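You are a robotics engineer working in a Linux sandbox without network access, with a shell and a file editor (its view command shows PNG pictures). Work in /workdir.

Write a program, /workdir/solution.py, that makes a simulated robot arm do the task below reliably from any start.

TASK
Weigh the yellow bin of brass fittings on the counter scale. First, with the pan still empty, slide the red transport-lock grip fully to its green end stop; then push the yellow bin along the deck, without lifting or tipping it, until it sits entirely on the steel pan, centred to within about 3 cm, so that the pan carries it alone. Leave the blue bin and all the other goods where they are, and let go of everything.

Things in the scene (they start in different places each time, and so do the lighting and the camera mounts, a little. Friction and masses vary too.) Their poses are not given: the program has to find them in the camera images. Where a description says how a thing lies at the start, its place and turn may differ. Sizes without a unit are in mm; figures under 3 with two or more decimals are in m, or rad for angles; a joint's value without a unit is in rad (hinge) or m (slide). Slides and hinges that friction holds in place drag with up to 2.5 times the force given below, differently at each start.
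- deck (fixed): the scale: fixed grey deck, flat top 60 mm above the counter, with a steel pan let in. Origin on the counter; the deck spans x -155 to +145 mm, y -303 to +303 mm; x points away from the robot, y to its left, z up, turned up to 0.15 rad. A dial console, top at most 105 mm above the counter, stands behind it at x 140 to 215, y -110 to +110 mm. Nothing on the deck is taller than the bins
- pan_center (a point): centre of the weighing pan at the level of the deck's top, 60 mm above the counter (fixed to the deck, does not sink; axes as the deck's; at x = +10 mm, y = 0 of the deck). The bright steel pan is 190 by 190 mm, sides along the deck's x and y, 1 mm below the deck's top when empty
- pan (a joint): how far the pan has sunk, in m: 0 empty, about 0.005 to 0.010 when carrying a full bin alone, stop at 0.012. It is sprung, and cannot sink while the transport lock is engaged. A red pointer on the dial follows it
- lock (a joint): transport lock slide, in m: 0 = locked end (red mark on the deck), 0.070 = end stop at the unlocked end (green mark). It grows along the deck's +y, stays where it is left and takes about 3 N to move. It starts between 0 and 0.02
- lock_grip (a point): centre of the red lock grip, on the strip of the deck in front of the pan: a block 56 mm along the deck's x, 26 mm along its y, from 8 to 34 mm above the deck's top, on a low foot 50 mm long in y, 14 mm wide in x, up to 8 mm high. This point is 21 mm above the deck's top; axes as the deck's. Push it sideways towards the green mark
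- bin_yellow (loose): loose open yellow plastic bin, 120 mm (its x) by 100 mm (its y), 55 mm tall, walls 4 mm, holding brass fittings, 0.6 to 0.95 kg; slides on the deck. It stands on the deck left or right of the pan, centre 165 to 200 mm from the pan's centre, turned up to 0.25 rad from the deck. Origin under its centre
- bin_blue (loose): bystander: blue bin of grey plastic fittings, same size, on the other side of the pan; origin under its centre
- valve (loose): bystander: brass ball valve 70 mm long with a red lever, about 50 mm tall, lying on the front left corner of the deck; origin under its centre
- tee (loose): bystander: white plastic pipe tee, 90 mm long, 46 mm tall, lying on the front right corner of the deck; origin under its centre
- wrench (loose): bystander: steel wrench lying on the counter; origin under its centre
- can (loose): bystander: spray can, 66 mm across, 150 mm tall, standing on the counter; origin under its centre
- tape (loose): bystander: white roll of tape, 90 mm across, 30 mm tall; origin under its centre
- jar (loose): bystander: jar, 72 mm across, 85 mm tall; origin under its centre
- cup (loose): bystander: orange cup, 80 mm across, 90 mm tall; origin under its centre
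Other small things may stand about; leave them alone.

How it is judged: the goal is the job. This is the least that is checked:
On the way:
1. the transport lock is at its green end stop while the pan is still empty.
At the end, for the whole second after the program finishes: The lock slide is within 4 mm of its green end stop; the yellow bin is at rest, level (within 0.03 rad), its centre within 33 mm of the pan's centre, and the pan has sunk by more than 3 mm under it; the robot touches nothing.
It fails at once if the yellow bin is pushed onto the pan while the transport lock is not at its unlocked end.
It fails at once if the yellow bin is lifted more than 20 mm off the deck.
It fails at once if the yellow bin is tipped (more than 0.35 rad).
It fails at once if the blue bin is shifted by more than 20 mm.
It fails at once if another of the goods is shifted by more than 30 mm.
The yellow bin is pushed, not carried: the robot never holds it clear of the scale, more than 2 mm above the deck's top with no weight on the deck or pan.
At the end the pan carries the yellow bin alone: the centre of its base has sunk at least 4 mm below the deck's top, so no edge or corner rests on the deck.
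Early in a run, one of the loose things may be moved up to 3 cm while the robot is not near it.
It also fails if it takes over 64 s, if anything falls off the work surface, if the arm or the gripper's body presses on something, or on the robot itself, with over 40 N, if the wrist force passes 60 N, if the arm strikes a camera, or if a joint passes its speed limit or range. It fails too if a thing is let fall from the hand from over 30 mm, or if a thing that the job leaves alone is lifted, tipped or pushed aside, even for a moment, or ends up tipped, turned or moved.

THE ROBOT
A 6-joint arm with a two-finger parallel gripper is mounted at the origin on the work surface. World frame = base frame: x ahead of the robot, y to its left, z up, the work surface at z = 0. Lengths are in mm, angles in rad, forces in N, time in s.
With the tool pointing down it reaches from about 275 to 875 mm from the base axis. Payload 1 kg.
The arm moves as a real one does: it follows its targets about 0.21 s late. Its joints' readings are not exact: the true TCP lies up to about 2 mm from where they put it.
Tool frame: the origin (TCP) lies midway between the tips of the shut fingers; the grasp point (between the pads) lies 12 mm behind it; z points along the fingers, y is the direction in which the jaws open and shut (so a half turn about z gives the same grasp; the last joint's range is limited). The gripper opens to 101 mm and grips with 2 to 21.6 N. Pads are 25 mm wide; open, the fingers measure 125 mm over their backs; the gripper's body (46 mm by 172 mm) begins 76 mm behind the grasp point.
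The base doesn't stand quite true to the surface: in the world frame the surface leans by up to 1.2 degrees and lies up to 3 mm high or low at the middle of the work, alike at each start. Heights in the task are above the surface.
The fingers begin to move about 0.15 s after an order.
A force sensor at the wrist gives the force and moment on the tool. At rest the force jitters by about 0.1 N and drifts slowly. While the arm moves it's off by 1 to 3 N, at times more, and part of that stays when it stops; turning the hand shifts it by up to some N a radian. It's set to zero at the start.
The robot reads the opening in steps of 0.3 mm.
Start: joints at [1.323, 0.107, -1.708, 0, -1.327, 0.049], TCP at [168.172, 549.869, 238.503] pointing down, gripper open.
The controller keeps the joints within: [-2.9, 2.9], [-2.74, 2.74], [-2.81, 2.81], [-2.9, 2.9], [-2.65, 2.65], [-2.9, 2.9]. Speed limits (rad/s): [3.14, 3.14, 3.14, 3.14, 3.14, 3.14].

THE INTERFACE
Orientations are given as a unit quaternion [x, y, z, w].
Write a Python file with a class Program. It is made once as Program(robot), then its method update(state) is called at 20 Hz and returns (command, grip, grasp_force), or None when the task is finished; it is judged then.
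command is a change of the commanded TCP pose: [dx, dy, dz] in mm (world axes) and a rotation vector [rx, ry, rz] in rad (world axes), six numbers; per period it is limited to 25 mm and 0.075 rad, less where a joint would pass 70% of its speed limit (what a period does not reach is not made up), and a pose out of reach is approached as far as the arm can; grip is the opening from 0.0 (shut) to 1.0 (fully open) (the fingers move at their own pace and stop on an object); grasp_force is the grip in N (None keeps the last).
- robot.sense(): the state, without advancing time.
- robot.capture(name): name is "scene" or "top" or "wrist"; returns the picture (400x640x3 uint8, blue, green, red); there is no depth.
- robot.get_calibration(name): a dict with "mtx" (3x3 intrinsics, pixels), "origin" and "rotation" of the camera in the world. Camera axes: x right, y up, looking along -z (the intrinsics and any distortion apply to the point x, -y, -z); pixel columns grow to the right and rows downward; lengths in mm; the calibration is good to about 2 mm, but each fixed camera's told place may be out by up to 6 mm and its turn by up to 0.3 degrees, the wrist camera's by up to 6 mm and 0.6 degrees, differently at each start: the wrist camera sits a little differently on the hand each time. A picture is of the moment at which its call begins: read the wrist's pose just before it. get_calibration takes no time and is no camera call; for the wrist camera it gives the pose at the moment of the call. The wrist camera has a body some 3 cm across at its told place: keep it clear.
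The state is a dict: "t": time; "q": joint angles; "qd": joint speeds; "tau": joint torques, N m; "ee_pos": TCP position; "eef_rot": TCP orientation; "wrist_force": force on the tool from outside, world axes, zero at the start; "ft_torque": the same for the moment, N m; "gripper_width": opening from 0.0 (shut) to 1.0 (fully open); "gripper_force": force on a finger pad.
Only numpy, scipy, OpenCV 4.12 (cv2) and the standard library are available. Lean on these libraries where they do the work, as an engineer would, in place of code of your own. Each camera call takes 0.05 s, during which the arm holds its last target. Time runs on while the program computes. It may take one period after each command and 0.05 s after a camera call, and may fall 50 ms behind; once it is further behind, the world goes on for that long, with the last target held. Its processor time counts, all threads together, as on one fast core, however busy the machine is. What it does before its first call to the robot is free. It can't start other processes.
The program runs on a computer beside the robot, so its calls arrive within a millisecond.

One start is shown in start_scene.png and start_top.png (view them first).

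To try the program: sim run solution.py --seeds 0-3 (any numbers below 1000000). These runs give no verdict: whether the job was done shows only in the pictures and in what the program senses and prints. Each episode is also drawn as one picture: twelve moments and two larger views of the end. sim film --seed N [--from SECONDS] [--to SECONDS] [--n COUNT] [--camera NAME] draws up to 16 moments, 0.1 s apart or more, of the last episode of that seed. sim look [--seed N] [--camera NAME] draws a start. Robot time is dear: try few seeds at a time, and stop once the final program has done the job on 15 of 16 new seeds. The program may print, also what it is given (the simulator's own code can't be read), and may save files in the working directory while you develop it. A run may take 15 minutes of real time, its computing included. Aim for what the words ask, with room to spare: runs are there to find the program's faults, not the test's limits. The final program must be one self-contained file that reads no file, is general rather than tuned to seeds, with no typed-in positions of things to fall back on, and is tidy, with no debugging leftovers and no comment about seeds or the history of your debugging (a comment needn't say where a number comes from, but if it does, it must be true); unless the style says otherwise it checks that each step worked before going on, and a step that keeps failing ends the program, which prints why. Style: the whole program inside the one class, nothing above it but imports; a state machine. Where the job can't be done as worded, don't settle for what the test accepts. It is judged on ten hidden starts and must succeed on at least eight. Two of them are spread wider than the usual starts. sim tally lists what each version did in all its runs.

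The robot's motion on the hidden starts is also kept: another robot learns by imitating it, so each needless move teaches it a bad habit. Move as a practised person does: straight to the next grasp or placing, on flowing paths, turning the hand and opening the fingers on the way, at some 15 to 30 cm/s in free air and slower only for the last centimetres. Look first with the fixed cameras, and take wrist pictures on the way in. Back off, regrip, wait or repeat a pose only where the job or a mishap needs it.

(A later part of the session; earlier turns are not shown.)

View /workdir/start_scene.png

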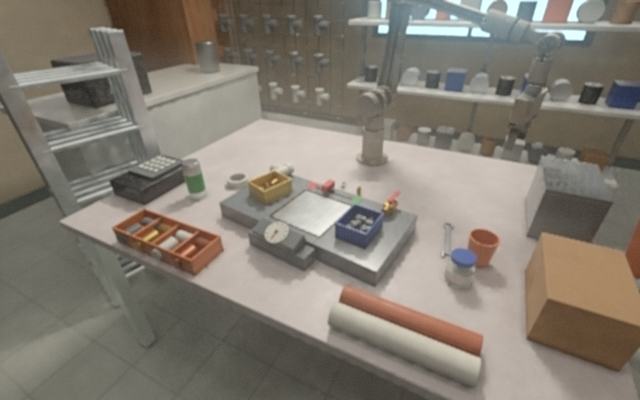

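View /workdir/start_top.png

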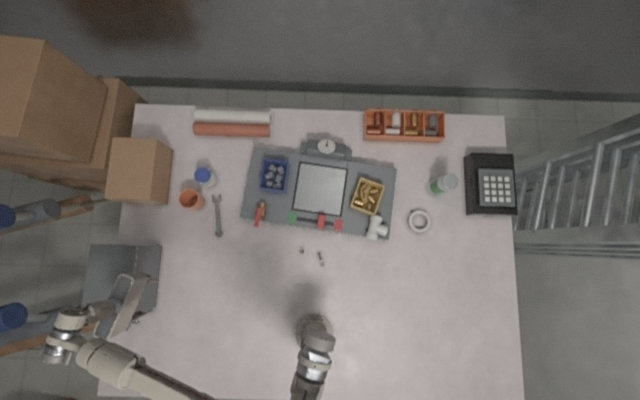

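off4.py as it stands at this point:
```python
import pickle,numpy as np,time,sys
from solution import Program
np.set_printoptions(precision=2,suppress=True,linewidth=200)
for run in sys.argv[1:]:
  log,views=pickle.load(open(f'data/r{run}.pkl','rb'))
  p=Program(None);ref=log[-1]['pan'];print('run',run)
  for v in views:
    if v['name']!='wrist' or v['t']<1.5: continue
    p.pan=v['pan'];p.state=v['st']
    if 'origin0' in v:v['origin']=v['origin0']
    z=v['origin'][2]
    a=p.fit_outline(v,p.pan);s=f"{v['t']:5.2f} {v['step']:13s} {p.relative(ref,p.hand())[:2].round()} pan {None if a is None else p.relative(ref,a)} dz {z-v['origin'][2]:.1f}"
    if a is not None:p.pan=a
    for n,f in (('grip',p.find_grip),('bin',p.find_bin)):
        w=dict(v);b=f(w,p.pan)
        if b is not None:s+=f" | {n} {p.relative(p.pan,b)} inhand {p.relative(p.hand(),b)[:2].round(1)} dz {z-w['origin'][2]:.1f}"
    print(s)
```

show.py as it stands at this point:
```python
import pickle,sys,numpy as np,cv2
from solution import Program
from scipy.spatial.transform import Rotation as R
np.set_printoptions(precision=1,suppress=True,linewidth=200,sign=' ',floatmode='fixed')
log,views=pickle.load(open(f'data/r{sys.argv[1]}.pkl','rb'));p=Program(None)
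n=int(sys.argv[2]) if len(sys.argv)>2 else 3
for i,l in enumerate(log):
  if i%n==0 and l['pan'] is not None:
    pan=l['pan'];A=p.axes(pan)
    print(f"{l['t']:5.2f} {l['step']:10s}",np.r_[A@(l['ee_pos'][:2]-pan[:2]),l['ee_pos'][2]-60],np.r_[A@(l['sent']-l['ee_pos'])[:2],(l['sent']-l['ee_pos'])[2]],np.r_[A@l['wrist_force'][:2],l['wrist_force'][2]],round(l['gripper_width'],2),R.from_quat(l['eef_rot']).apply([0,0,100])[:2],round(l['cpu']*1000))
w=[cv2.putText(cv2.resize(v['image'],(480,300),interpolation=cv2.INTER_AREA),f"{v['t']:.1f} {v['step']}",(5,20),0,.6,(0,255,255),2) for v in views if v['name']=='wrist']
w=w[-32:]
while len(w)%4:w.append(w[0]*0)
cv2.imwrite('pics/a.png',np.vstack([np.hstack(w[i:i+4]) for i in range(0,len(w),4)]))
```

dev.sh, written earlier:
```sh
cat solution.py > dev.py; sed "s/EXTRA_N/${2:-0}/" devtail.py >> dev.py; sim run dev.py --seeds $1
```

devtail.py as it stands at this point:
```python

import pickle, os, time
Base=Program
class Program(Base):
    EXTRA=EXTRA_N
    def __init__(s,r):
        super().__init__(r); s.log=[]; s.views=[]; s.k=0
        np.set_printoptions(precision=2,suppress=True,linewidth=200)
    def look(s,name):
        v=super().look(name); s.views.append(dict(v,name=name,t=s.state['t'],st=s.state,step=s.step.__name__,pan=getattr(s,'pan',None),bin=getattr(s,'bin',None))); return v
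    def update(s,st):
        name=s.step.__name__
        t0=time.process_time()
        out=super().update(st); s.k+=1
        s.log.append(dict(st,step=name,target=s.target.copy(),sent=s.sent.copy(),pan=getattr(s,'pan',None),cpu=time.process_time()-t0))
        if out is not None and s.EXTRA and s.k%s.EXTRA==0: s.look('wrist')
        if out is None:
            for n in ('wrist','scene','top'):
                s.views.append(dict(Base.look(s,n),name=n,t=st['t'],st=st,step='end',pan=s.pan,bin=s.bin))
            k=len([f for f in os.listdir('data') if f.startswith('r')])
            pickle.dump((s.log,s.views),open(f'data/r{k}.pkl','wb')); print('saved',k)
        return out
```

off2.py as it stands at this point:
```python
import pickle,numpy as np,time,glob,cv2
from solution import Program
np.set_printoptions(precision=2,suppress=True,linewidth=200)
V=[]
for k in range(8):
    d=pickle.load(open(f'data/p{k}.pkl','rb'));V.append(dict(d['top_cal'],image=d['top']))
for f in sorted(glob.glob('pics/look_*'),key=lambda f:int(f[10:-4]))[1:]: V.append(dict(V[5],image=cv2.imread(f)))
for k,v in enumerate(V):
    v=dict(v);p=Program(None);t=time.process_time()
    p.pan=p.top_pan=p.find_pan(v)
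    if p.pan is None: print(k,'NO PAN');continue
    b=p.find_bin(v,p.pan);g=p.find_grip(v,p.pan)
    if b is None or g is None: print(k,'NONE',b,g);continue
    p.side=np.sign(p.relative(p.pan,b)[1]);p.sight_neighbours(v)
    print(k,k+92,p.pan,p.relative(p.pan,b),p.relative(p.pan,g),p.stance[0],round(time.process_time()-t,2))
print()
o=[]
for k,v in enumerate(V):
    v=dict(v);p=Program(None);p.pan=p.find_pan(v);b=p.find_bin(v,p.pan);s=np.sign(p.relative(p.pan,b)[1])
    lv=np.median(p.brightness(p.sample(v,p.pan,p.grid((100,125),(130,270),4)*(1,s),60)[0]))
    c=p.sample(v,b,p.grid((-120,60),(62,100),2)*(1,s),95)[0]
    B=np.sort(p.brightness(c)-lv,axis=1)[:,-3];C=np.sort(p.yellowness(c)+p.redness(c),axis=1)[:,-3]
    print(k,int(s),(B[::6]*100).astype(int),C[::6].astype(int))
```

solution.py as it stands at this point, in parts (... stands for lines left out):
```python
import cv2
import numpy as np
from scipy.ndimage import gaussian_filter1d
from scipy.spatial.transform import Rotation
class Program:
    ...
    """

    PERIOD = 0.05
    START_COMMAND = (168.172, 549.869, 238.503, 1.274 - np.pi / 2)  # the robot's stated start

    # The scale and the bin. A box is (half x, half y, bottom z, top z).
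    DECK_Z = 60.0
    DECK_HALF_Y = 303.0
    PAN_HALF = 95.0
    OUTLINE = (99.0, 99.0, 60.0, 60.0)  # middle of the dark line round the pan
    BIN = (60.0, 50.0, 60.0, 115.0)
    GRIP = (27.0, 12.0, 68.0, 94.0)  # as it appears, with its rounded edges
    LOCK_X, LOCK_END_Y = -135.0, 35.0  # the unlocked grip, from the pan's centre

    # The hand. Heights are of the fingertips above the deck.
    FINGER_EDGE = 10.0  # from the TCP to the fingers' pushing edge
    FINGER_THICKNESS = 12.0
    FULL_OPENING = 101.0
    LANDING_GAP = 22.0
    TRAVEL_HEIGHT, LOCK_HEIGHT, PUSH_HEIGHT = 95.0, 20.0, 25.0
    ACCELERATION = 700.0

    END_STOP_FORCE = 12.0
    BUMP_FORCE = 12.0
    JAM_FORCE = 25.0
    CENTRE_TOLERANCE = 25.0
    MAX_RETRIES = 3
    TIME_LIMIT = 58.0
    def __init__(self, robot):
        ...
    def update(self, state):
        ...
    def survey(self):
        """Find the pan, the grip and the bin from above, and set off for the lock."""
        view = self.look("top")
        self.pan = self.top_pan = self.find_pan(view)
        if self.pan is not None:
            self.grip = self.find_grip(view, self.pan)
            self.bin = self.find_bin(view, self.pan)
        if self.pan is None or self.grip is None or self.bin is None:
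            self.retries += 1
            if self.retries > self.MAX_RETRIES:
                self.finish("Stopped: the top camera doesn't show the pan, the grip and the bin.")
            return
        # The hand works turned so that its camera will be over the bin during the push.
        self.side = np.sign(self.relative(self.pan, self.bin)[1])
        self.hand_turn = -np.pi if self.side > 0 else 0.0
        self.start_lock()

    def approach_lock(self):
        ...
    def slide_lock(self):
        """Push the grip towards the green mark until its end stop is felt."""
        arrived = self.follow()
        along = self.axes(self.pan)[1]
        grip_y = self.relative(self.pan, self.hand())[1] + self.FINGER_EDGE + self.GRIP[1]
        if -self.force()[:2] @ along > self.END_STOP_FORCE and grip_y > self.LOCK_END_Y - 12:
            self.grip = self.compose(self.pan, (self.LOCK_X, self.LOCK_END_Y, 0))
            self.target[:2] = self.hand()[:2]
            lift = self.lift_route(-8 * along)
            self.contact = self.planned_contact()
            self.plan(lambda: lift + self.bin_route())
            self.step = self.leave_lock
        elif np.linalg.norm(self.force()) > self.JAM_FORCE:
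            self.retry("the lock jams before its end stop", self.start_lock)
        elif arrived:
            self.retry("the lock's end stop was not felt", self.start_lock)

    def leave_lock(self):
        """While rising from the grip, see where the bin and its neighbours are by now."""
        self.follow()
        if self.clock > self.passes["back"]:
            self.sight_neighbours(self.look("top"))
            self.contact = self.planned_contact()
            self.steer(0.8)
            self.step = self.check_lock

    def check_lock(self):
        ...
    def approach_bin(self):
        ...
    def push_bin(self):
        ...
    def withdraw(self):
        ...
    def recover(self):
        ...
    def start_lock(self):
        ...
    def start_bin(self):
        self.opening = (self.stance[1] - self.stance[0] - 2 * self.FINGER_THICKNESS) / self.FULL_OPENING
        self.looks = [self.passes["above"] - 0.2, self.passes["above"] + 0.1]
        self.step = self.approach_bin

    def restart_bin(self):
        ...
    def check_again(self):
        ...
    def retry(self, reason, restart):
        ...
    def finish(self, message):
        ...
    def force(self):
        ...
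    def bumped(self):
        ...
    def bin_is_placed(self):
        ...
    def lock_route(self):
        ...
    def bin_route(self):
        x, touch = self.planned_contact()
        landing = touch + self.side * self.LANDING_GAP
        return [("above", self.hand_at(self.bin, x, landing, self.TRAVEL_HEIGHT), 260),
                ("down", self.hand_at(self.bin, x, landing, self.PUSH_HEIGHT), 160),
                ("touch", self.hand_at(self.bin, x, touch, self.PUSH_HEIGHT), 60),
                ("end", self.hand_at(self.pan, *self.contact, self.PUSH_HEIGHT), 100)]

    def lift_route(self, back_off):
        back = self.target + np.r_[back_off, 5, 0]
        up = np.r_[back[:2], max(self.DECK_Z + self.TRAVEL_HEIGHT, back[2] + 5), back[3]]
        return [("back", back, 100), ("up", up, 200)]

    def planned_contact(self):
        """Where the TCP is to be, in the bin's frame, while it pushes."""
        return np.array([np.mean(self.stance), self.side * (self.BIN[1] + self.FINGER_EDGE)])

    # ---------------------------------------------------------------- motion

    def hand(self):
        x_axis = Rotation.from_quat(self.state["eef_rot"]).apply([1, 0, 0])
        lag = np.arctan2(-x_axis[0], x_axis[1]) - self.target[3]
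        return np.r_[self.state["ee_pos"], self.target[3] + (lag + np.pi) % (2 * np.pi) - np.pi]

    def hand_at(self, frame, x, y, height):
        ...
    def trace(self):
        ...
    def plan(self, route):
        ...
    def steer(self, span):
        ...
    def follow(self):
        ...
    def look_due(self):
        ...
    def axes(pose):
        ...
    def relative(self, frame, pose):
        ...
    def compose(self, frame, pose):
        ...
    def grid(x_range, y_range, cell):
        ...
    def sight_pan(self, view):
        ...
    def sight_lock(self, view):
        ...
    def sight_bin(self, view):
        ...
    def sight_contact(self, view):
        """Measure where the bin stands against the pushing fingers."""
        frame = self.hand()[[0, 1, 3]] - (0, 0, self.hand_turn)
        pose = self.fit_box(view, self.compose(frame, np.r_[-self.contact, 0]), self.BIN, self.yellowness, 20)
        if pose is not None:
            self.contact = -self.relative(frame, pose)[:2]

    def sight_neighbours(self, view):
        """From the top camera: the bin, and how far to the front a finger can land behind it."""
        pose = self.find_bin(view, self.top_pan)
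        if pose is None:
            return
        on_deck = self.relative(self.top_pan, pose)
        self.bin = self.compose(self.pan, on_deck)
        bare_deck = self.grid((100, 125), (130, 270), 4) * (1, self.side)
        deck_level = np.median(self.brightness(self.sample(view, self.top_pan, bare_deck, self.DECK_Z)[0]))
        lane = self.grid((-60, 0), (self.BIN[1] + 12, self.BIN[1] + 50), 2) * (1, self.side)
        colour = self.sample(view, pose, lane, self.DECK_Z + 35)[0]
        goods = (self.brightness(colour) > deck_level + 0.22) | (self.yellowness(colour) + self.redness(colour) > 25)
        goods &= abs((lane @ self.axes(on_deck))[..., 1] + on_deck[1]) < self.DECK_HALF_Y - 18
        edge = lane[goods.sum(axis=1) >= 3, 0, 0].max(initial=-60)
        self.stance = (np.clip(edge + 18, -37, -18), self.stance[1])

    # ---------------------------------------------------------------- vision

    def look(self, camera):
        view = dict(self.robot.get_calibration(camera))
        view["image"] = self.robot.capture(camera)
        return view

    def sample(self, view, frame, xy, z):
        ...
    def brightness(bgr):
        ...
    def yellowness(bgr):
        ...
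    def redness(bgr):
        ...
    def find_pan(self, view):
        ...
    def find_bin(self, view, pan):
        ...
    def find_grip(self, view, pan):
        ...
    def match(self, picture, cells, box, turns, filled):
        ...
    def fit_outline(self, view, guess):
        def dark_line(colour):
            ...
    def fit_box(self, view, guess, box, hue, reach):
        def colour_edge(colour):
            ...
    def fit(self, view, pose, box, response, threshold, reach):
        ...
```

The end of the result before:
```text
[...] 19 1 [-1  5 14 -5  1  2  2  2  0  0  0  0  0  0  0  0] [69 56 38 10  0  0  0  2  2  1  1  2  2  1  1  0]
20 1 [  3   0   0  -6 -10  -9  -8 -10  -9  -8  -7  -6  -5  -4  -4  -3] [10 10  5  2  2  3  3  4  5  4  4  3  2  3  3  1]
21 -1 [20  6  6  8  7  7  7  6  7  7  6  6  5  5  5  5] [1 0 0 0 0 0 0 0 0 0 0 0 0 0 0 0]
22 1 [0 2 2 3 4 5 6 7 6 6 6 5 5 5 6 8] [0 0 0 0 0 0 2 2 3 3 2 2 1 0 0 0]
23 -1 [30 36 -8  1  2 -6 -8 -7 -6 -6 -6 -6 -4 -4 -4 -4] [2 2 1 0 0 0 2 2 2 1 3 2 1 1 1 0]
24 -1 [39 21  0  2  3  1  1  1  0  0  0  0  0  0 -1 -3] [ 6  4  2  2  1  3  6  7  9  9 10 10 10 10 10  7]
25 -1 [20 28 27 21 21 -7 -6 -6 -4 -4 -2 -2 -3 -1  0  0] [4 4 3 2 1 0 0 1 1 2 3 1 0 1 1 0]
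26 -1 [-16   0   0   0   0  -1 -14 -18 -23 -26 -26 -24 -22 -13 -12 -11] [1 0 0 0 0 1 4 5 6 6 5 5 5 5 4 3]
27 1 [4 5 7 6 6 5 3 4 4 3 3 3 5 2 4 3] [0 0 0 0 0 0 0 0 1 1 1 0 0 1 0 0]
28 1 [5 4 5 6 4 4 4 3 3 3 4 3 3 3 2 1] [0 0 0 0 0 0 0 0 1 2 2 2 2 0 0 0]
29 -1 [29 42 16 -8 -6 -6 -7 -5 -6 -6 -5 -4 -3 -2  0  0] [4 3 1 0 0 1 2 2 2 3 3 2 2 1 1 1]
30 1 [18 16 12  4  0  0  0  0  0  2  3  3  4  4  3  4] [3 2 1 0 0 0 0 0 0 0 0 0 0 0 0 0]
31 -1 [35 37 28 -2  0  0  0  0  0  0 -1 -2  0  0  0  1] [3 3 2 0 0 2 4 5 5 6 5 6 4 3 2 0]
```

```bash
cd /workdir; python3 - <<'E'
import re
s=open('solution.py').read()
a=s.index("    def sight_neighbours"); b=s.index("    # ---------------------------------------------------------------- vision")
s=s[:a]+'''    def sight_bin_from_top(self, view):
        """Carry the top camera's view of the bin on the deck over to the present pan pose."""
        pose = self.find_bin(view, self.top_pan)
        on_deck = self.bin_at_start if pose is None else self.relative(self.top_pan, pose)
        self.bin = self.compose(self.pan, on_deck)

'''+s[b:]
s=s.replace('''see where the bin and its neighbours are by now."""''','''see where the bin is by now."""''')
s=s.replace('''            self.sight_neighbours(self.look("top"))
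            self.contact = self.planned_contact()
''','''            self.sight_bin_from_top(self.look("top"))
            self.choose_stance()
''')
s=s.replace("            self.contact = self.planned_contact()\n","            self.choose_stance()\n")
s=s.replace('''        self.side = np.sign(self.relative(self.pan, self.bin)[1])
''','''        self.side = np.sign(self.bin_at_start[1])
''').replace('''        # The hand works turned''','''        self.bin_at_start = self.relative(self.pan, self.bin)
        # The hand works turned''')
a=s.index("    def planned_contact"); b=s.index("    # ---------------------------------------------------------------- motion")
s=s[:a]+'''    def choose_stance(self):
        """Spread the fingers along the bin's outer wall, but out of the deck's front corners."""
        touch = self.side * (self.BIN[1] + self.FINGER_EDGE)
        outermost = self.compose(self.bin, (0, touch + self.side * (self.LANDING_GAP + self.FINGER_EDGE), 0))
        front = np.clip(self.FINGER_LIMIT_X - self.relative(self.pan, outermost)[0], -self.HALF_STANCE, -18.0)
        self.spread = self.HALF_STANCE - front - 2 * self.FINGER_THICKNESS
        self.stance = np.array([(front + self.HALF_STANCE) / 2, touch])  # the TCP in the bin's frame, as planned
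        self.contact = self.stance  # and as last seen

'''+s[b:]
s=s.replace("x, touch = self.planned_contact()","x, touch = self.stance")
s=s.replace("(self.stance[1] - self.stance[0] - 2 * self.FINGER_THICKNESS) / self.FULL_OPENING","self.spread / self.FULL_OPENING")
s=re.sub(r"        self.stance = \(-37.*\n","",s)
s=s.replace("    DECK_HALF_Y = 303.0\n","")
s=s.replace("    LANDING_GAP = 22.0\n","    LANDING_GAP = 22.0\n    HALF_STANCE = 40.0  # from the middle of the bin's wall to a finger's back\n    FINGER_LIMIT_X = -52.0  # from the pan's centre; the goods lie further to the front\n")
open('solution.py','w').write(s)
t=open('devtail.py').read()
t=t.replace("dict(v,name=name,t=s.state","dict(v,origin0=v['origin'].copy(),name=name,t=s.state")
open('devtail.py','w').write(t)
E
sed -i '/^print()/,$d; s/p.sight_neighbours(v)/p.bin=b;p.choose_stance()/; s/p.stance\[0\]/p.stance,p.spread/' off2.py
bash dev.sh 113; bash dev.sh 112; python3 off4.py 1 2; python3 show.py 2 2
```

View /workdir/pics/a.png

```text
seed 113: ran (11.25 s)
  peaks (forces smoothed over 0.04 s; joint_speed as a share of its limit): {'wrist_N': 16.38, 'joint_speed': 0.26}
  printed:
    Done: the bin is on the pan, 1 mm from its centre.
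    saved 1
seed 113 drawn, picture: /workdir/pics/film_10_113.png
1 run
seed 112: ran (11.3 s)
  peaks (forces smoothed over 0.04 s; joint_speed as a share of its limit): {'wrist_N': 15.82, 'joint_speed': 0.32}
  printed:
    Done: the bin is on the pan, 3 mm from its centre.
    saved 2
seed 112 drawn, picture: /workdir/pics/film_11_112.png
1 run
run 1
 2.15 approach_lock [-222.   72.] pan [-0.    2.33 -0.  ] dz 1.4 | grip [-135.02  -30.13    0.  ] inhand [ 92.7 -93.5] dz -2.6
 2.45 approach_lock [-182.    6.] pan [ 0.    2.37 -0.  ] dz 1.8 | grip [-136.8   -27.19   -0.01] inhand [ 45.8 -28.6] dz 1.0
 5.50 check_lock    [-120.  -26.] pan [ 0.09  2.26 -0.  ] dz 1.0 | grip [-136.76   35.38    0.01] inhand [-15.2  63.6] dz 1.8
 6.05 approach_bin  [ -57. -144.] pan [-1.13  2.44 -0.  ] dz 0.6 | bin [ -17.27 -174.62    0.19] inhand [ 34.7 -32.2] dz 2.6
 6.35 approach_bin  [ -23. -208.] pan None dz 0.0 | bin [ -19.29 -174.05    0.19] inhand [ 9.1 35. ] dz 3.0
 7.90 push_bin      [  -5. -167.] pan None dz 0.0 | bin [ -14.74 -102.48    0.12] inhand [-1.7 67.2] dz 1.4
 8.40 push_bin      [  -3. -120.] pan None dz 0.0 | bin [ -9.71 -54.52   0.07] inhand [-1.9 67.6] dz -0.5
 9.75 withdraw      [  4. -80.] pan [0. 0. 0.] dz -8.2 | bin [-0.86  0.93  0.  ] inhand [-4.7 80.5] dz -7.5
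 9.75 end           [  4. -80.] pan [-0.07  0.23  0.  ] dz -8.0 | grip [-142.26   38.48   -0.03] inhand [-146.2  118. ] dz -10.3 | bin [-0.71  0.59 -0.  ] inhand [-4.6 80.4] dz -7.5
run 2
 1.90 approach_lock [-234.   82.] pan None dz 0.0
 2.20 approach_lock [-189.   19.] pan None dz 0.0 | grip [-132.3   -23.53    0.01] inhand [-31.6  61.2] dz 3.9
 5.40 check_lock    [-120.   31.] pan [ 2.4   2.11 -0.01] dz 0.6 | grip [-134.16   34.22   -0.04] inhand [11.7 -5.7] dz 4.0
 6.00 approach_bin  [-51. 161.] pan [ 2.72  2.81 -0.01] dz -0.2 | grip [-134.51   34.3     0.  ] inhand [ 69.  129.3] dz -1.6 | bin [-16.26 180.54  -0.12] inhand [-36.8 -26.2] dz 0.3
 6.30 approach_bin  [-17. 225.] pan None dz 0.0 | bin [-15.51 180.1   -0.12] inhand [-10.1  41.9] dz 0.7
 7.90 push_bin      [ -1. 172.] pan None dz 0.0 | bin [ -9.97 106.66  -0.06] inhand [ 1.4 63.3] dz 0.1
 8.40 push_bin      [  0. 123.] pan None dz 0.0 | grip [-134.83   32.66   -0.01] inhand [128.1  93.9] dz 2.7 | bin [-7.34 58.63 -0.03] inhand [ 1.7 62.8] dz -1.1
 9.80 withdraw      [ 6. 80.] pan [0. 0. 0.] dz -6.5 | grip [-135.36   36.67   -0.01] inhand [141.4  44.1] dz -2.6 | bin [0.41 3.01 0.  ] inhand [ 5.4 77. ] dz -7.4
 9.80 end           [ 6. 80.] pan [ 0.02  0.34 -0.  ] dz -7.5 | grip [-135.2    36.36   -0.01] inhand [141.2  44. ] dz -2.9 | bin [0.31 2.71 0.  ] inhand [ 5.5 77. ] dz -7.8
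Traceback (most recent call last):
  File "/workdir/show.py", line 10, in <module>
    print(f"{l['t']:5.2f} {l['step']:10s}",np.r_[A@(l['ee_pos'][:2]-pan[:2]),l['ee_pos'][2]-60],np.r_[A@(l['sent']-l['ee_pos'])[:2],(l['sent']-l['ee_pos'])[2]],np.r_[A@l['wrist_force'][:2],l['wrist_force'][2]],round(l['gripper_width'],2),R.from_quat(l['eef_rot']).apply([0,0,100])[:2],round(l['cpu']*1000))
                                                                                                         ~~~~~~~~~^~~~~~~~~~~~
ValueError: operands could not be broadcast together with shapes (4,) (3,)
```

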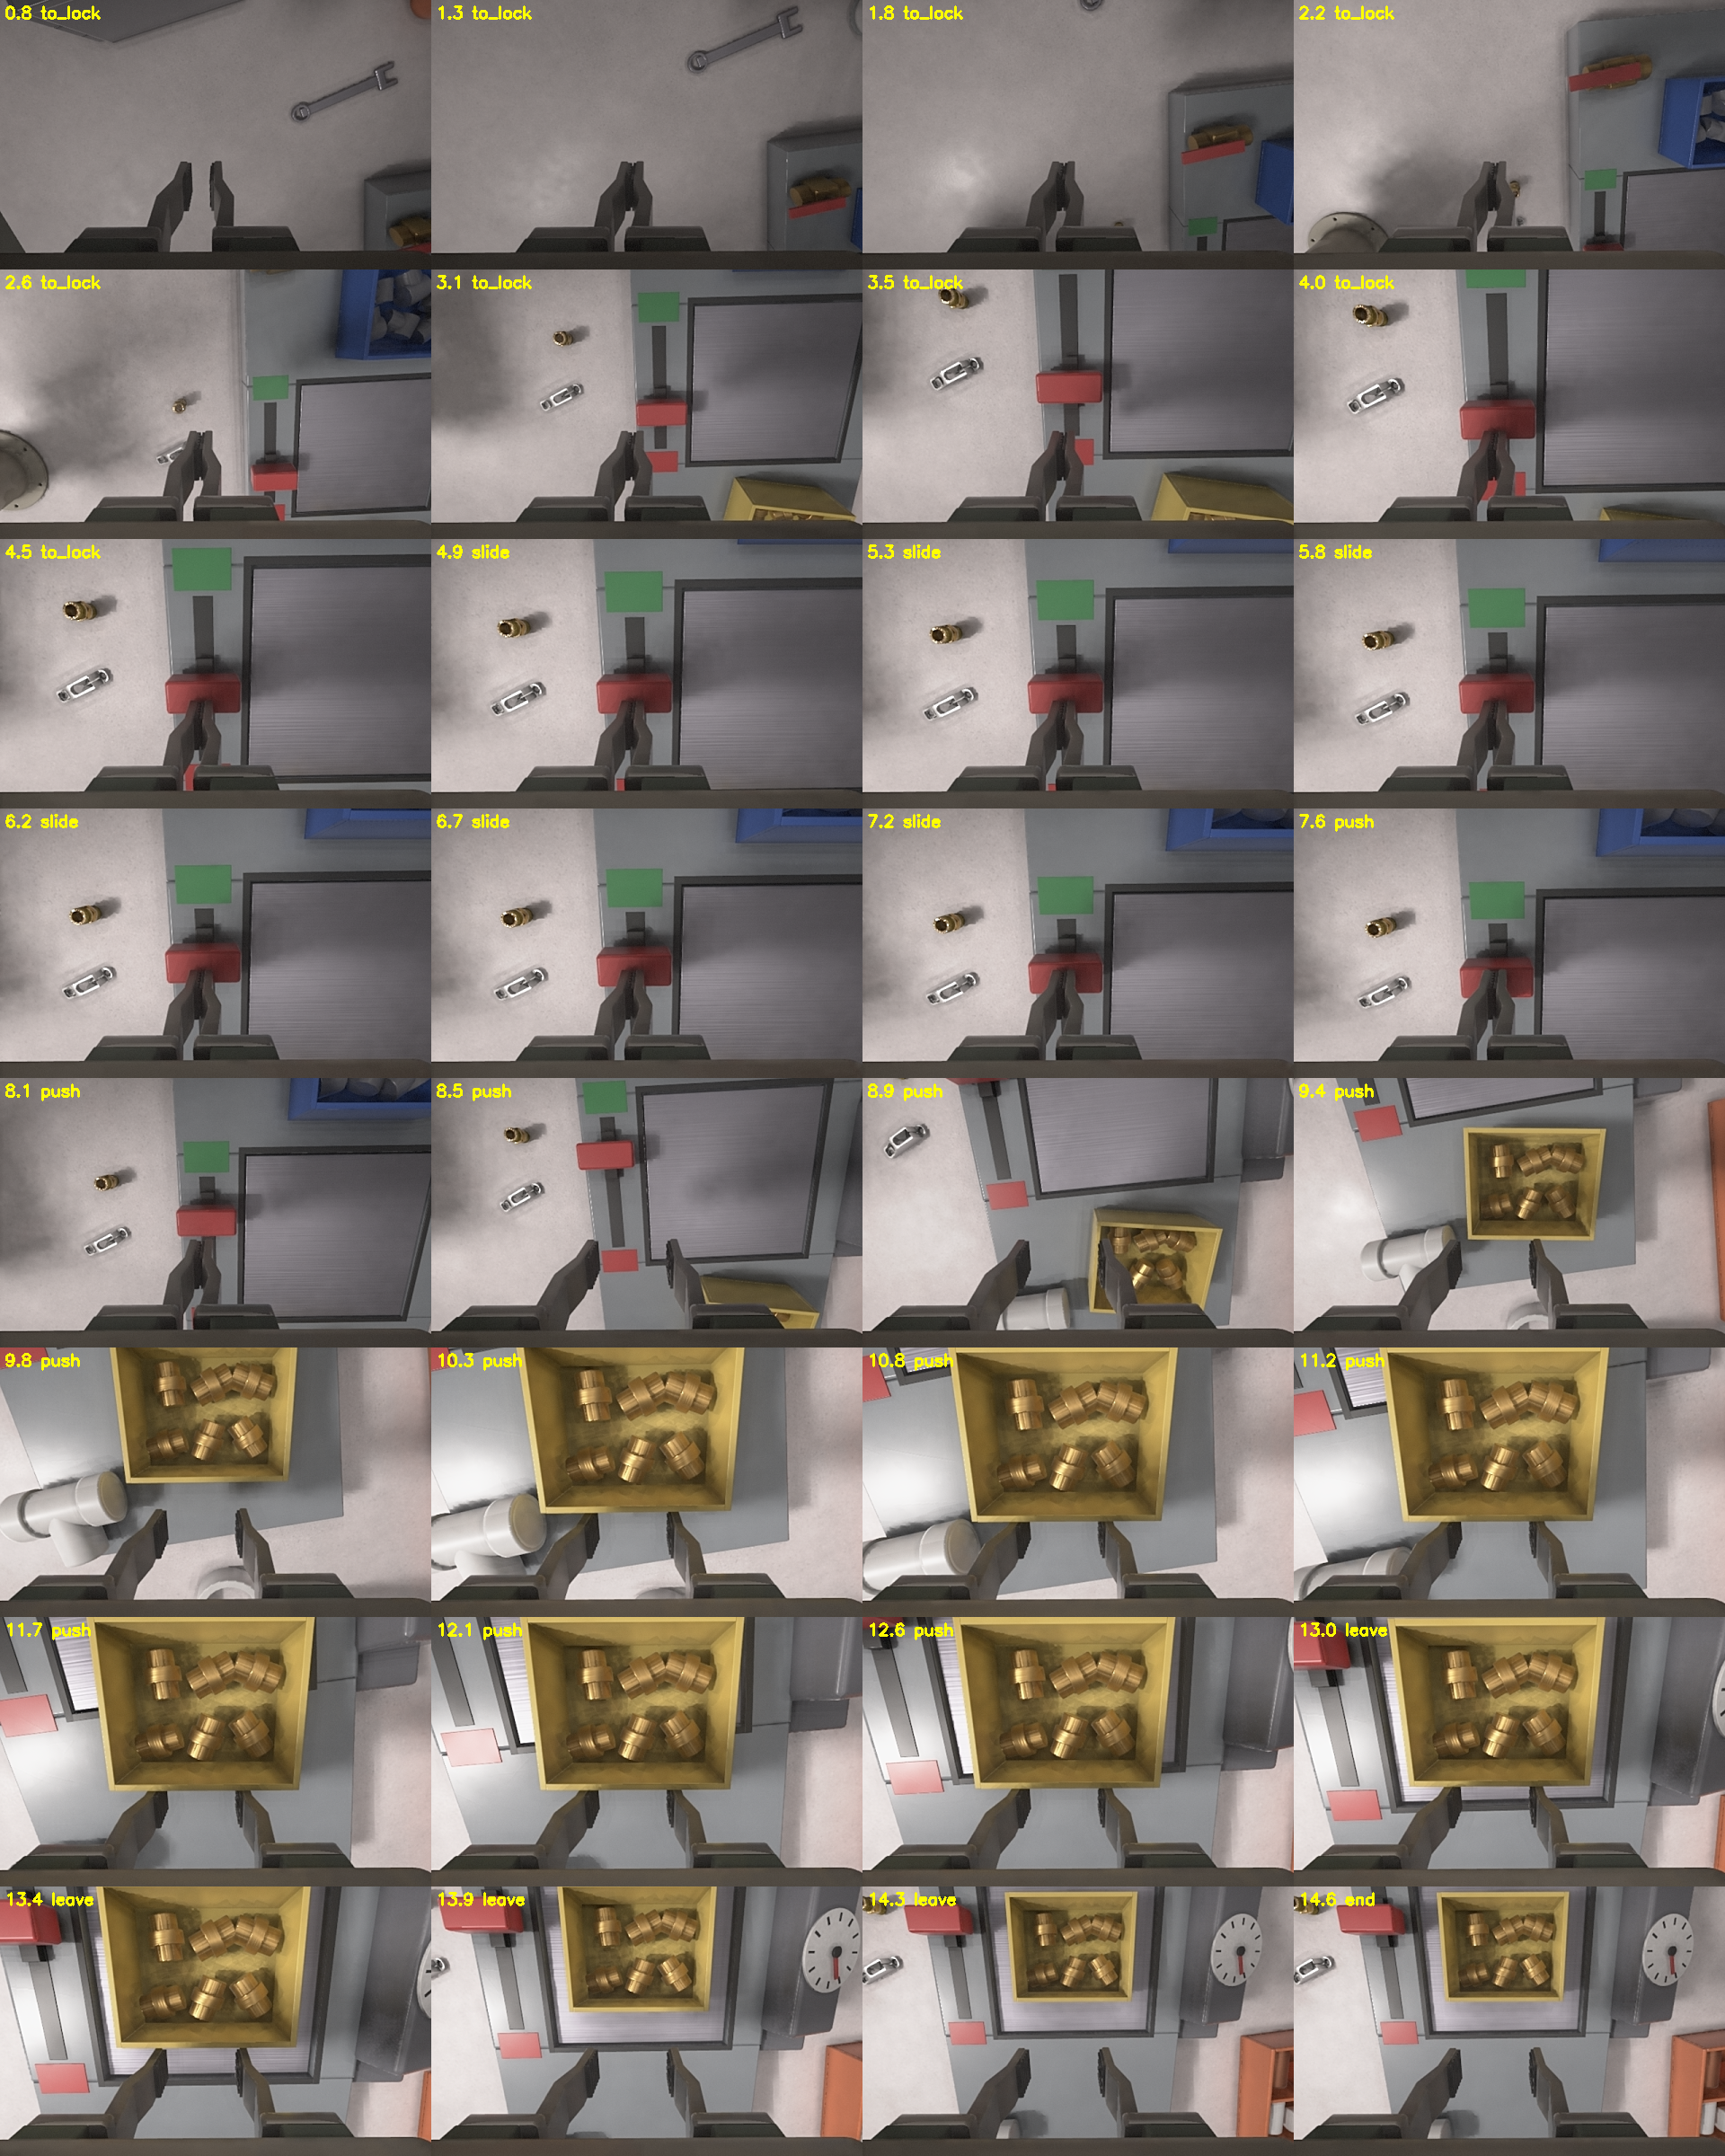

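```bash
cd /workdir; sed -i "s/l\['sent'\]-/l['sent'][:3]-/g; s#pics/a.png#pics/w.png#" show.py; python3 show.py 2 2; sim tally
```

View /workdir/pics/w.png

View /workdir/pics/film_11_112.png

```text
 0.00 survey     [-474.7  391.9  165.4] [  1.4   6.5  13.1] [ 0.0  0.0  0.0] 1.0 [-0.8 -2.2] 63
 0.15 approach_lock [-474.7  391.9  165.6] [ 8.3 -3.0 11.2] [-0.0 -0.1  0.4] 1.0 [-0.8 -2.2] 1
 0.25 approach_lock [-474.2  391.3  165.6] [ 14.2 -10.8   9.6] [-0.8  0.6 -0.5] 0.97 [-0.8 -2.0] 0
 0.35 approach_lock [-469.3  387.8  169.0] [ 21.4 -23.9   3.3] [-0.2 -0.0 -0.1] 0.85 [-0.5 -1.5] 0
 0.45 approach_lock [-463.3  382.0  171.8] [ 31.0 -39.2  -3.4] [-0.6  0.6  1.0] 0.71 [-0.3 -0.6] 0
 0.55 approach_lock [-453.2  368.3  169.2] [ 37.4 -47.8  -4.9] [-0.2  0.6  0.1] 0.57 [-0.3 -0.7] 0
 0.65 approach_lock [-439.7  350.3  166.4] [ 40.3 -52.0  -6.1] [-0.4 -0.2  0.1] 0.42 [-0.3 -0.7] 0
 0.75 approach_lock [-424.2  329.8  163.3] [ 41.3 -53.8  -7.1] [ 0.4 -0.9 -0.1] 0.28 [-0.3 -0.6] 0
 0.85 approach_lock [-408.1  308.1  159.6] [ 41.7 -54.4  -7.5] [ 0.1 -0.3 -1.1] 0.14 [-0.3 -0.5] 0
 0.95 approach_lock [-391.7  286.1  155.9] [ 41.8 -54.7  -7.9] [ 0.1 -0.3 -1.1] 0.02 [-0.3 -0.5] 1
 1.05 approach_lock [-375.4  264.0  152.1] [ 41.9 -54.8  -8.2] [ 0.2 -0.5 -1.0] 0.01 [-0.3 -0.4] 0
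 1.15 approach_lock [-359.0  241.8  148.2] [ 42.0 -54.9  -8.3] [-0.7 -0.3 -1.2] 0.01 [-0.3 -0.3] 0
 1.25 approach_lock [-342.6  219.6  144.3] [ 42.1 -55.0  -8.5] [-0.0 -0.3 -0.4] 0.01 [-0.3 -0.3] 0
 1.35 approach_lock [-326.2  197.5  140.4] [ 42.2 -55.1  -8.6] [ 0.6  0.8 -0.5] 0.01 [-0.3 -0.2] 0
 1.45 approach_lock [-309.8  175.4  136.4] [ 42.3 -55.3  -8.7] [-0.0 -0.1  0.9] 0.01 [-0.3 -0.2] 0
 1.55 approach_lock [-293.4  153.2  132.4] [ 42.4 -55.5  -8.8] [ 0.0 -0.7 -0.4] 0.01 [-0.3 -0.1] 0
 1.65 approach_lock [-277.1  131.1  128.4] [ 42.5 -55.6  -8.8] [-0.6 -0.4 -2.1] 0.01 [-0.3 -0.1] 0
 1.75 approach_lock [-260.7  109.0  124.4] [ 42.6 -55.8  -8.9] [-0.4 -1.3 -0.6] 0.01 [-0.3 -0.1] 0
 1.85 approach_lock [-244.4   86.9  120.3] [ 42.7 -56.0  -8.9] [ 0.9 -0.0  0.8] 0.01 [-0.3 -0.1] 0
 2.00 approach_lock [-219.7   54.0  114.8] [ 40.4 -53.2  -8.9] [ 0.2 -1.3  0.8] 0.01 [-0.1 -0.1] 0
 2.10 approach_lock [-208.1   37.0  111.4] [ 47.5 -61.7 -10.3] [-3.3  0.1  1.4] 0.01 [-0.3  0.1] 0
 2.20 approach_lock [-190.3   21.8  106.9] [ 44.1 -57.4 -14.4] [-0.9  0.3  0.6] 0.01 [-0.2 -0.0] 18
 2.35 approach_lock [-166.2  -12.0   98.9] [ 30.4 -41.9 -29.4] [ 0.1 -2.0  0.4] 0.01 [-0.4 -0.2] 0
 2.45 approach_lock [-152.7  -28.5   92.4] [ 17.7 -29.3 -39.3] [ 1.0 -2.2  2.0] 0.01 [ 0.1  0.0] 0
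 2.55 approach_lock [-143.7  -44.1   76.8] [  8.7 -14.3 -38.4] [-1.9 -0.2 -0.4] 0.01 [-0.2 -0.1] 0
 2.65 approach_lock [-139.1  -53.2   60.8] [  4.1  -3.1 -34.3] [ 0.4 -0.8  0.2] 0.01 [-0.2 -0.1] 0
 2.75 approach_lock [-137.7  -56.8   45.7] [  2.7   5.6 -25.6] [-0.2 -0.9  0.1] 0.01 [-0.3 -0.1] 0
 2.85 approach_lock [-137.4  -56.8   32.7] [  2.4  12.1 -12.7] [ 0.2 -0.1 -0.8] 0.01 [-0.4 -0.1] 0
 2.95 approach_lock [-136.9  -53.6   24.6] [ 1.9 15.4 -4.6] [-0.7 -0.6 -0.2] 0.01 [-0.4 -0.1] 0
 3.05 slide_lock [-136.2  -48.1   21.5] [ 1.2 16.4 -1.5] [-0.7 -0.6 -0.6] 0.01 [-0.2 -0.0] 0
 3.15 slide_lock [-136.1  -41.8   20.1] [ 1.1 16.6 -0.1] [-0.2 -0.4 -0.9] 0.01 [-0.2 -0.0] 0
 3.25 slide_lock [-135.4  -36.3   20.3] [ 0.4 17.6 -0.3] [-0.1 -2.6 -0.6] 0.01 [-0.1 -0.4] 0
 3.35 slide_lock [-135.4  -33.4   20.3] [ 0.4 21.2 -0.3] [-0.5 -7.9  2.2] 0.01 [-0.4 -1.0] 0
 3.45 slide_lock [-135.4  -27.1   20.2] [ 0.4 21.0 -0.2] [-0.6 -7.4  1.8] 0.01 [-0.4 -1.0] 0
 3.55 slide_lock [-135.4  -20.6   20.2] [ 0.4 19.9 -0.2] [-0.6 -7.2  1.6] 0.01 [-0.4 -0.9] 0
 3.65 slide_lock [-135.4  -14.5   20.1] [ 0.4 18.9 -0.1] [ 0.0 -7.2  1.9] 0.01 [-0.4 -1.0] 0
 3.75 slide_lock [-135.4   -8.8   20.1] [ 0.4 17.7 -0.1] [-0.2 -7.6  1.9] 0.01 [-0.4 -1.0] 0
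 3.85 slide_lock [-135.4   -3.5   20.1] [ 0.4 16.5 -0.1] [-0.0 -7.6  1.8] 0.01 [-0.4 -1.0] 1
 3.95 slide_lock [-135.4    1.3   20.0] [ 0.4 15.3 -0.0] [ 0.2 -7.0  1.7] 0.01 [-0.4 -1.0] 0
 4.05 slide_lock [-135.4    5.6   20.0] [  0.4  14.2   0.0] [ 0.3 -7.4  1.4] 0.01 [-0.4 -1.0] 0
 4.15 slide_lock [-135.4    9.5   20.0] [  0.4  13.1   0.0] [ 0.1 -7.0  2.3] 0.01 [-0.4 -1.0] 0
 4.25 slide_lock [-135.4   12.8   19.9] [  0.4  12.2   0.1] [ 0.3 -7.0  2.1] 0.01 [-0.5 -1.0] 0
 4.35 slide_lock [-135.4   15.0   19.9] [  0.4  12.6   0.1] [ 0.6 -9.4  2.7] 0.01 [-0.5 -1.2] 0
 4.45 slide_lock [-135.4   15.0   20.0] [  0.4  15.1   0.0] [  0.5 -12.3   3.4] 0.01 [-0.7 -1.8] 0
 4.55 leave_lock [-135.5   15.0   20.0] [ 0.0 -0.7  0.4] [  0.8 -15.2   4.4] 0.01 [-0.9 -2.3] 0
 4.65 leave_lock [-135.4   15.0   20.0] [-0.0 -5.0  3.7] [  0.1 -12.3   3.7] 0.01 [-0.9 -1.9] 0
 4.75 leave_lock [-135.4   15.0   19.9] [-0.0 -7.0 13.1] [ 0.3 -4.5 -0.6] 0.01 [-0.4 -0.6] 21
 4.90 check_lock [-134.8   13.1   25.1] [-0.7 -6.1 33.6] [-0.5 -0.2  0.3] 0.01 [ 0.1  0.2] 0
 5.00 check_lock [-137.8    9.6   31.5] [  4.0   0.7  45.3] [-1.3 -0.7 -1.3] 0.01 [-0.6 -0.0] 0
 5.10 check_lock [-136.9    8.6   48.2] [  8.9  13.1  40.5] [ 0.3 -0.5  0.2] 0.01 [-0.4  0.0] 0
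 5.20 check_lock [-133.5   11.1   67.4] [ 15.6  30.4  27.1] [-1.2 -1.3  0.6] 0.01 [ 0.2  0.1] 0
 5.30 check_lock [-129.7   19.0   80.8] [ 23.5  45.4  14.2] [-0.4 -2.0 -1.1] 0.01 [ 0.1  0.1] 0
 5.40 check_lock [-122.6   28.3   90.4] [ 27.0  52.5   4.6] [-0.4 -0.7 -0.4] 0.01 [ 0.3  0.2] 15
 5.55 approach_bin [-108.2   56.1   94.3] [ 30.7  58.4   0.7] [ 0.4  0.5  0.1] 0.01 [ 0.3  0.2] 0
 5.65 approach_bin [-99.4  74.1  94.7] [ 33.8  63.0   0.3] [-0.3 -1.9  0.5] 0.04 [-0.3 -0.0] 0
 5.75 approach_bin [-85.4  99.5  95.0] [31.6 60.3 -0.0] [-0.4  0.2  0.5] 0.16 [-0.1  0.0] 0
 5.85 approach_bin [-72.6 123.7  94.4] [ 30.8  58.7   0.6] [-0.2  0.3 -0.4] 0.3 [-0.2  0.0] 0
 5.95 approach_bin [-60.7 146.7  93.8] [ 30.8  58.3   1.2] [-0.5 -0.3 -0.3] 0.44 [-0.3 -0.1] 0
 6.10 approach_bin [-42.8 181.0  93.0] [28.3 57.2 -1.3] [ 0.1 -0.7  0.7] 0.55 [-0.3 -0.0] 0
 6.20 approach_bin [-34.9 197.8  92.2] [ 27.0  57.2 -10.7] [-1.9 -1.9 -0.2] 0.55 [-0.8 -0.3] 0
 6.30 approach_bin [-20.9 222.9  90.5] [ 14.6  39.4 -24.5] [ 1.0  0.9  2.0] 0.55 [-0.0  0.1] 20
 6.45 approach_bin [-11.7 249.2  76.7] [  5.6  12.1 -33.6] [-0.0  0.6 -0.8] 0.55 [-0.5 -0.1] 1
 6.55 approach_bin [ -8.3 257.6  65.9] [  1.9   0.6 -34.5] [-0.2  0.6  1.3] 0.55 [-0.2 -0.0] 0
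 6.65 approach_bin [ -7.4 259.8  50.5] [  0.4  -7.3 -25.2] [-0.8  1.0 -0.4] 0.55 [-0.3 -0.1] 0
 6.75 approach_bin [ -7.9 258.0  36.5] [  0.3 -11.7 -11.5] [-0.2 -0.1 -0.9] 0.55 [-0.5 -0.2] 0
 6.85 approach_bin [ -8.0 254.4  29.2] [  0.4 -15.0  -4.2] [-0.2 -0.6 -0.4] 0.55 [-0.3 -0.2] 0
 6.95 approach_bin [ -7.5 248.9  26.5] [ -0.1 -17.0  -1.5] [-0.3  0.0 -0.2] 0.55 [-0.1 -0.1] 1
 7.05 push_bin   [ -7.3 242.8  26.1] [ -0.1 -18.9  -1.1] [ 0.4 -0.3  0.0] 0.55 [ 0.0  0.0] 0
 7.15 push_bin   [ -7.3 239.0  26.4] [  0.1 -23.7  -1.4] [ 0.3  3.2 -0.7] 0.55 [ 0.4  0.6] 1
 7.25 push_bin   [ -7.5 230.8  26.5] [  0.6 -24.5  -1.5] [-0.8  3.6 -0.1] 0.55 [ 0.3  0.4] 0
 7.35 push_bin   [ -6.6 220.6  26.5] [  0.2 -23.8  -1.5] [-0.4  2.1  0.6] 0.55 [ 0.3  0.2] 1
 7.45 push_bin   [ -6.4 212.5  26.6] [  0.3 -25.3  -1.6] [-0.3  3.1  0.1] 0.55 [ 0.3  0.3] 0
 7.55 push_bin   [ -5.9 202.6  26.7] [  0.3 -24.8  -1.7] [ 0.1  2.4  0.7] 0.55 [ 0.3  0.2] 0
 7.65 push_bin   [ -5.3 192.9  26.7] [  0.1 -24.5  -1.7] [-0.5  2.8  1.1] 0.55 [ 0.3  0.2] 0
 7.75 push_bin   [ -4.8 183.7  26.8] [  0.1 -24.6  -1.8] [-1.0  3.3  2.4] 0.55 [ 0.3  0.2] 0
 7.85 push_bin   [ -4.3 174.3  26.9] [  0.1 -24.5  -1.9] [-0.9  3.8  2.8] 0.55 [ 0.3  0.2] 0
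 8.00 push_bin   [ -3.6 160.4  27.0] [  0.1 -24.5  -2.0] [-0.9  3.8  3.5] 0.55 [ 0.3  0.2] 0
 8.10 push_bin   [ -3.1 152.7  26.4] [  0.2 -26.0  -1.4] [-0.4  4.0  3.9] 0.55 [ 0.3  0.2] 0
 8.20 push_bin   [ -3.2 143.8  26.4] [  0.8 -26.1  -1.4] [-0.3  4.4  3.9] 0.55 [ 0.3  0.2] 0
 8.30 push_bin   [ -2.7 131.2  25.4] [  0.9 -22.5  -0.4] [ 0.2  1.7  2.7] 0.55 [ 0.0 -0.2] 0
 8.40 push_bin   [ -3.1 121.3  24.1] [  1.8 -21.7   0.9] [-0.5  2.8  2.3] 0.55 [-0.2 -0.2] 15
 8.55 push_bin   [ -2.8 108.0  23.6] [  2.6 -21.6   1.4] [-0.7  0.8  1.8] 0.55 [-0.4 -0.3] 0
 8.65 push_bin   [ -2.9 101.8  22.0] [  3.5 -24.3   3.0] [ 0.5  3.5 -3.5] 0.55 [-0.3  0.1] 0
 8.75 push_bin   [-4.5 89.1 20.3] [  5.8 -20.3   4.7] [-1.5  0.6 -2.2] 0.55 [-1.2 -0.4] 0
 8.85 push_bin   [-1.6 81.1 22.6] [  3.3 -16.9   2.4] [-0.7  1.7 -1.7] 0.55 [-0.5 -0.2] 0
 8.95 push_bin   [-0.1 73.1 23.7] [  1.8 -10.3   1.3] [-0.4  1.8 -1.8] 0.55 [-0.3 -0.1] 0
 9.05 push_bin   [  1.1  66.7  24.6] [ 0.7 -3.8  0.4] [-0.7  1.0 -2.1] 0.55 [-0.2 -0.1] 0
 9.15 withdraw   [  1.4  64.6  24.9] [ 0.3  1.6  1.2] [-0.7  1.6 -1.9] 0.55 [-0.0 -0.0] 0
 9.25 withdraw   [  1.5  63.7  24.9] [ 0.2  9.4  4.6] [-0.5  1.5 -2.1] 0.55 [-0.1 -0.0] 0
 9.35 withdraw   [  1.4  63.8  25.7] [  0.4  12.9  15.6] [-0.4 -0.4 -0.5] 0.55 [-0.2 -0.3] 0
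 9.45 withdraw   [  2.2  68.4  29.6] [-0.5  9.4 29.4] [ 0.1  0.6 -0.1] 0.55 [ 0.0 -0.2] 0
 9.55 withdraw   [  0.9  72.8  36.8] [  0.9   5.1  40.8] [-1.1 -0.3 -0.9] 0.55 [-0.3 -0.2] 0
 9.65 withdraw   [  1.4  75.6  51.4] [  0.4   2.3  38.3] [-0.1 -0.5 -0.1] 0.55 [-0.2 -0.1] 0
 9.75 withdraw   [  3.0  77.5  69.8] [-1.2  0.4 24.8] [ 0.4  0.3  0.5] 0.55 [ 0.3  0.0] 0
version 1, probe.py: 8 runs, on seeds 0-7; peak wrist force 0 N, highest fall 0 mm, largest shift of a thing to be left alone 0 mm
version 2, dev.py: 1 runs, on seeds 4; peak wrist force 11 N, highest fall 0 mm, largest shift of a thing to be left alone 0 mm
version 3, dev.py: 2 runs, on seeds 112-113; peak wrist force 16 N, highest fall 0 mm, largest shift of a thing to be left alone 0 mm
The program as it stands hasn't run.
```

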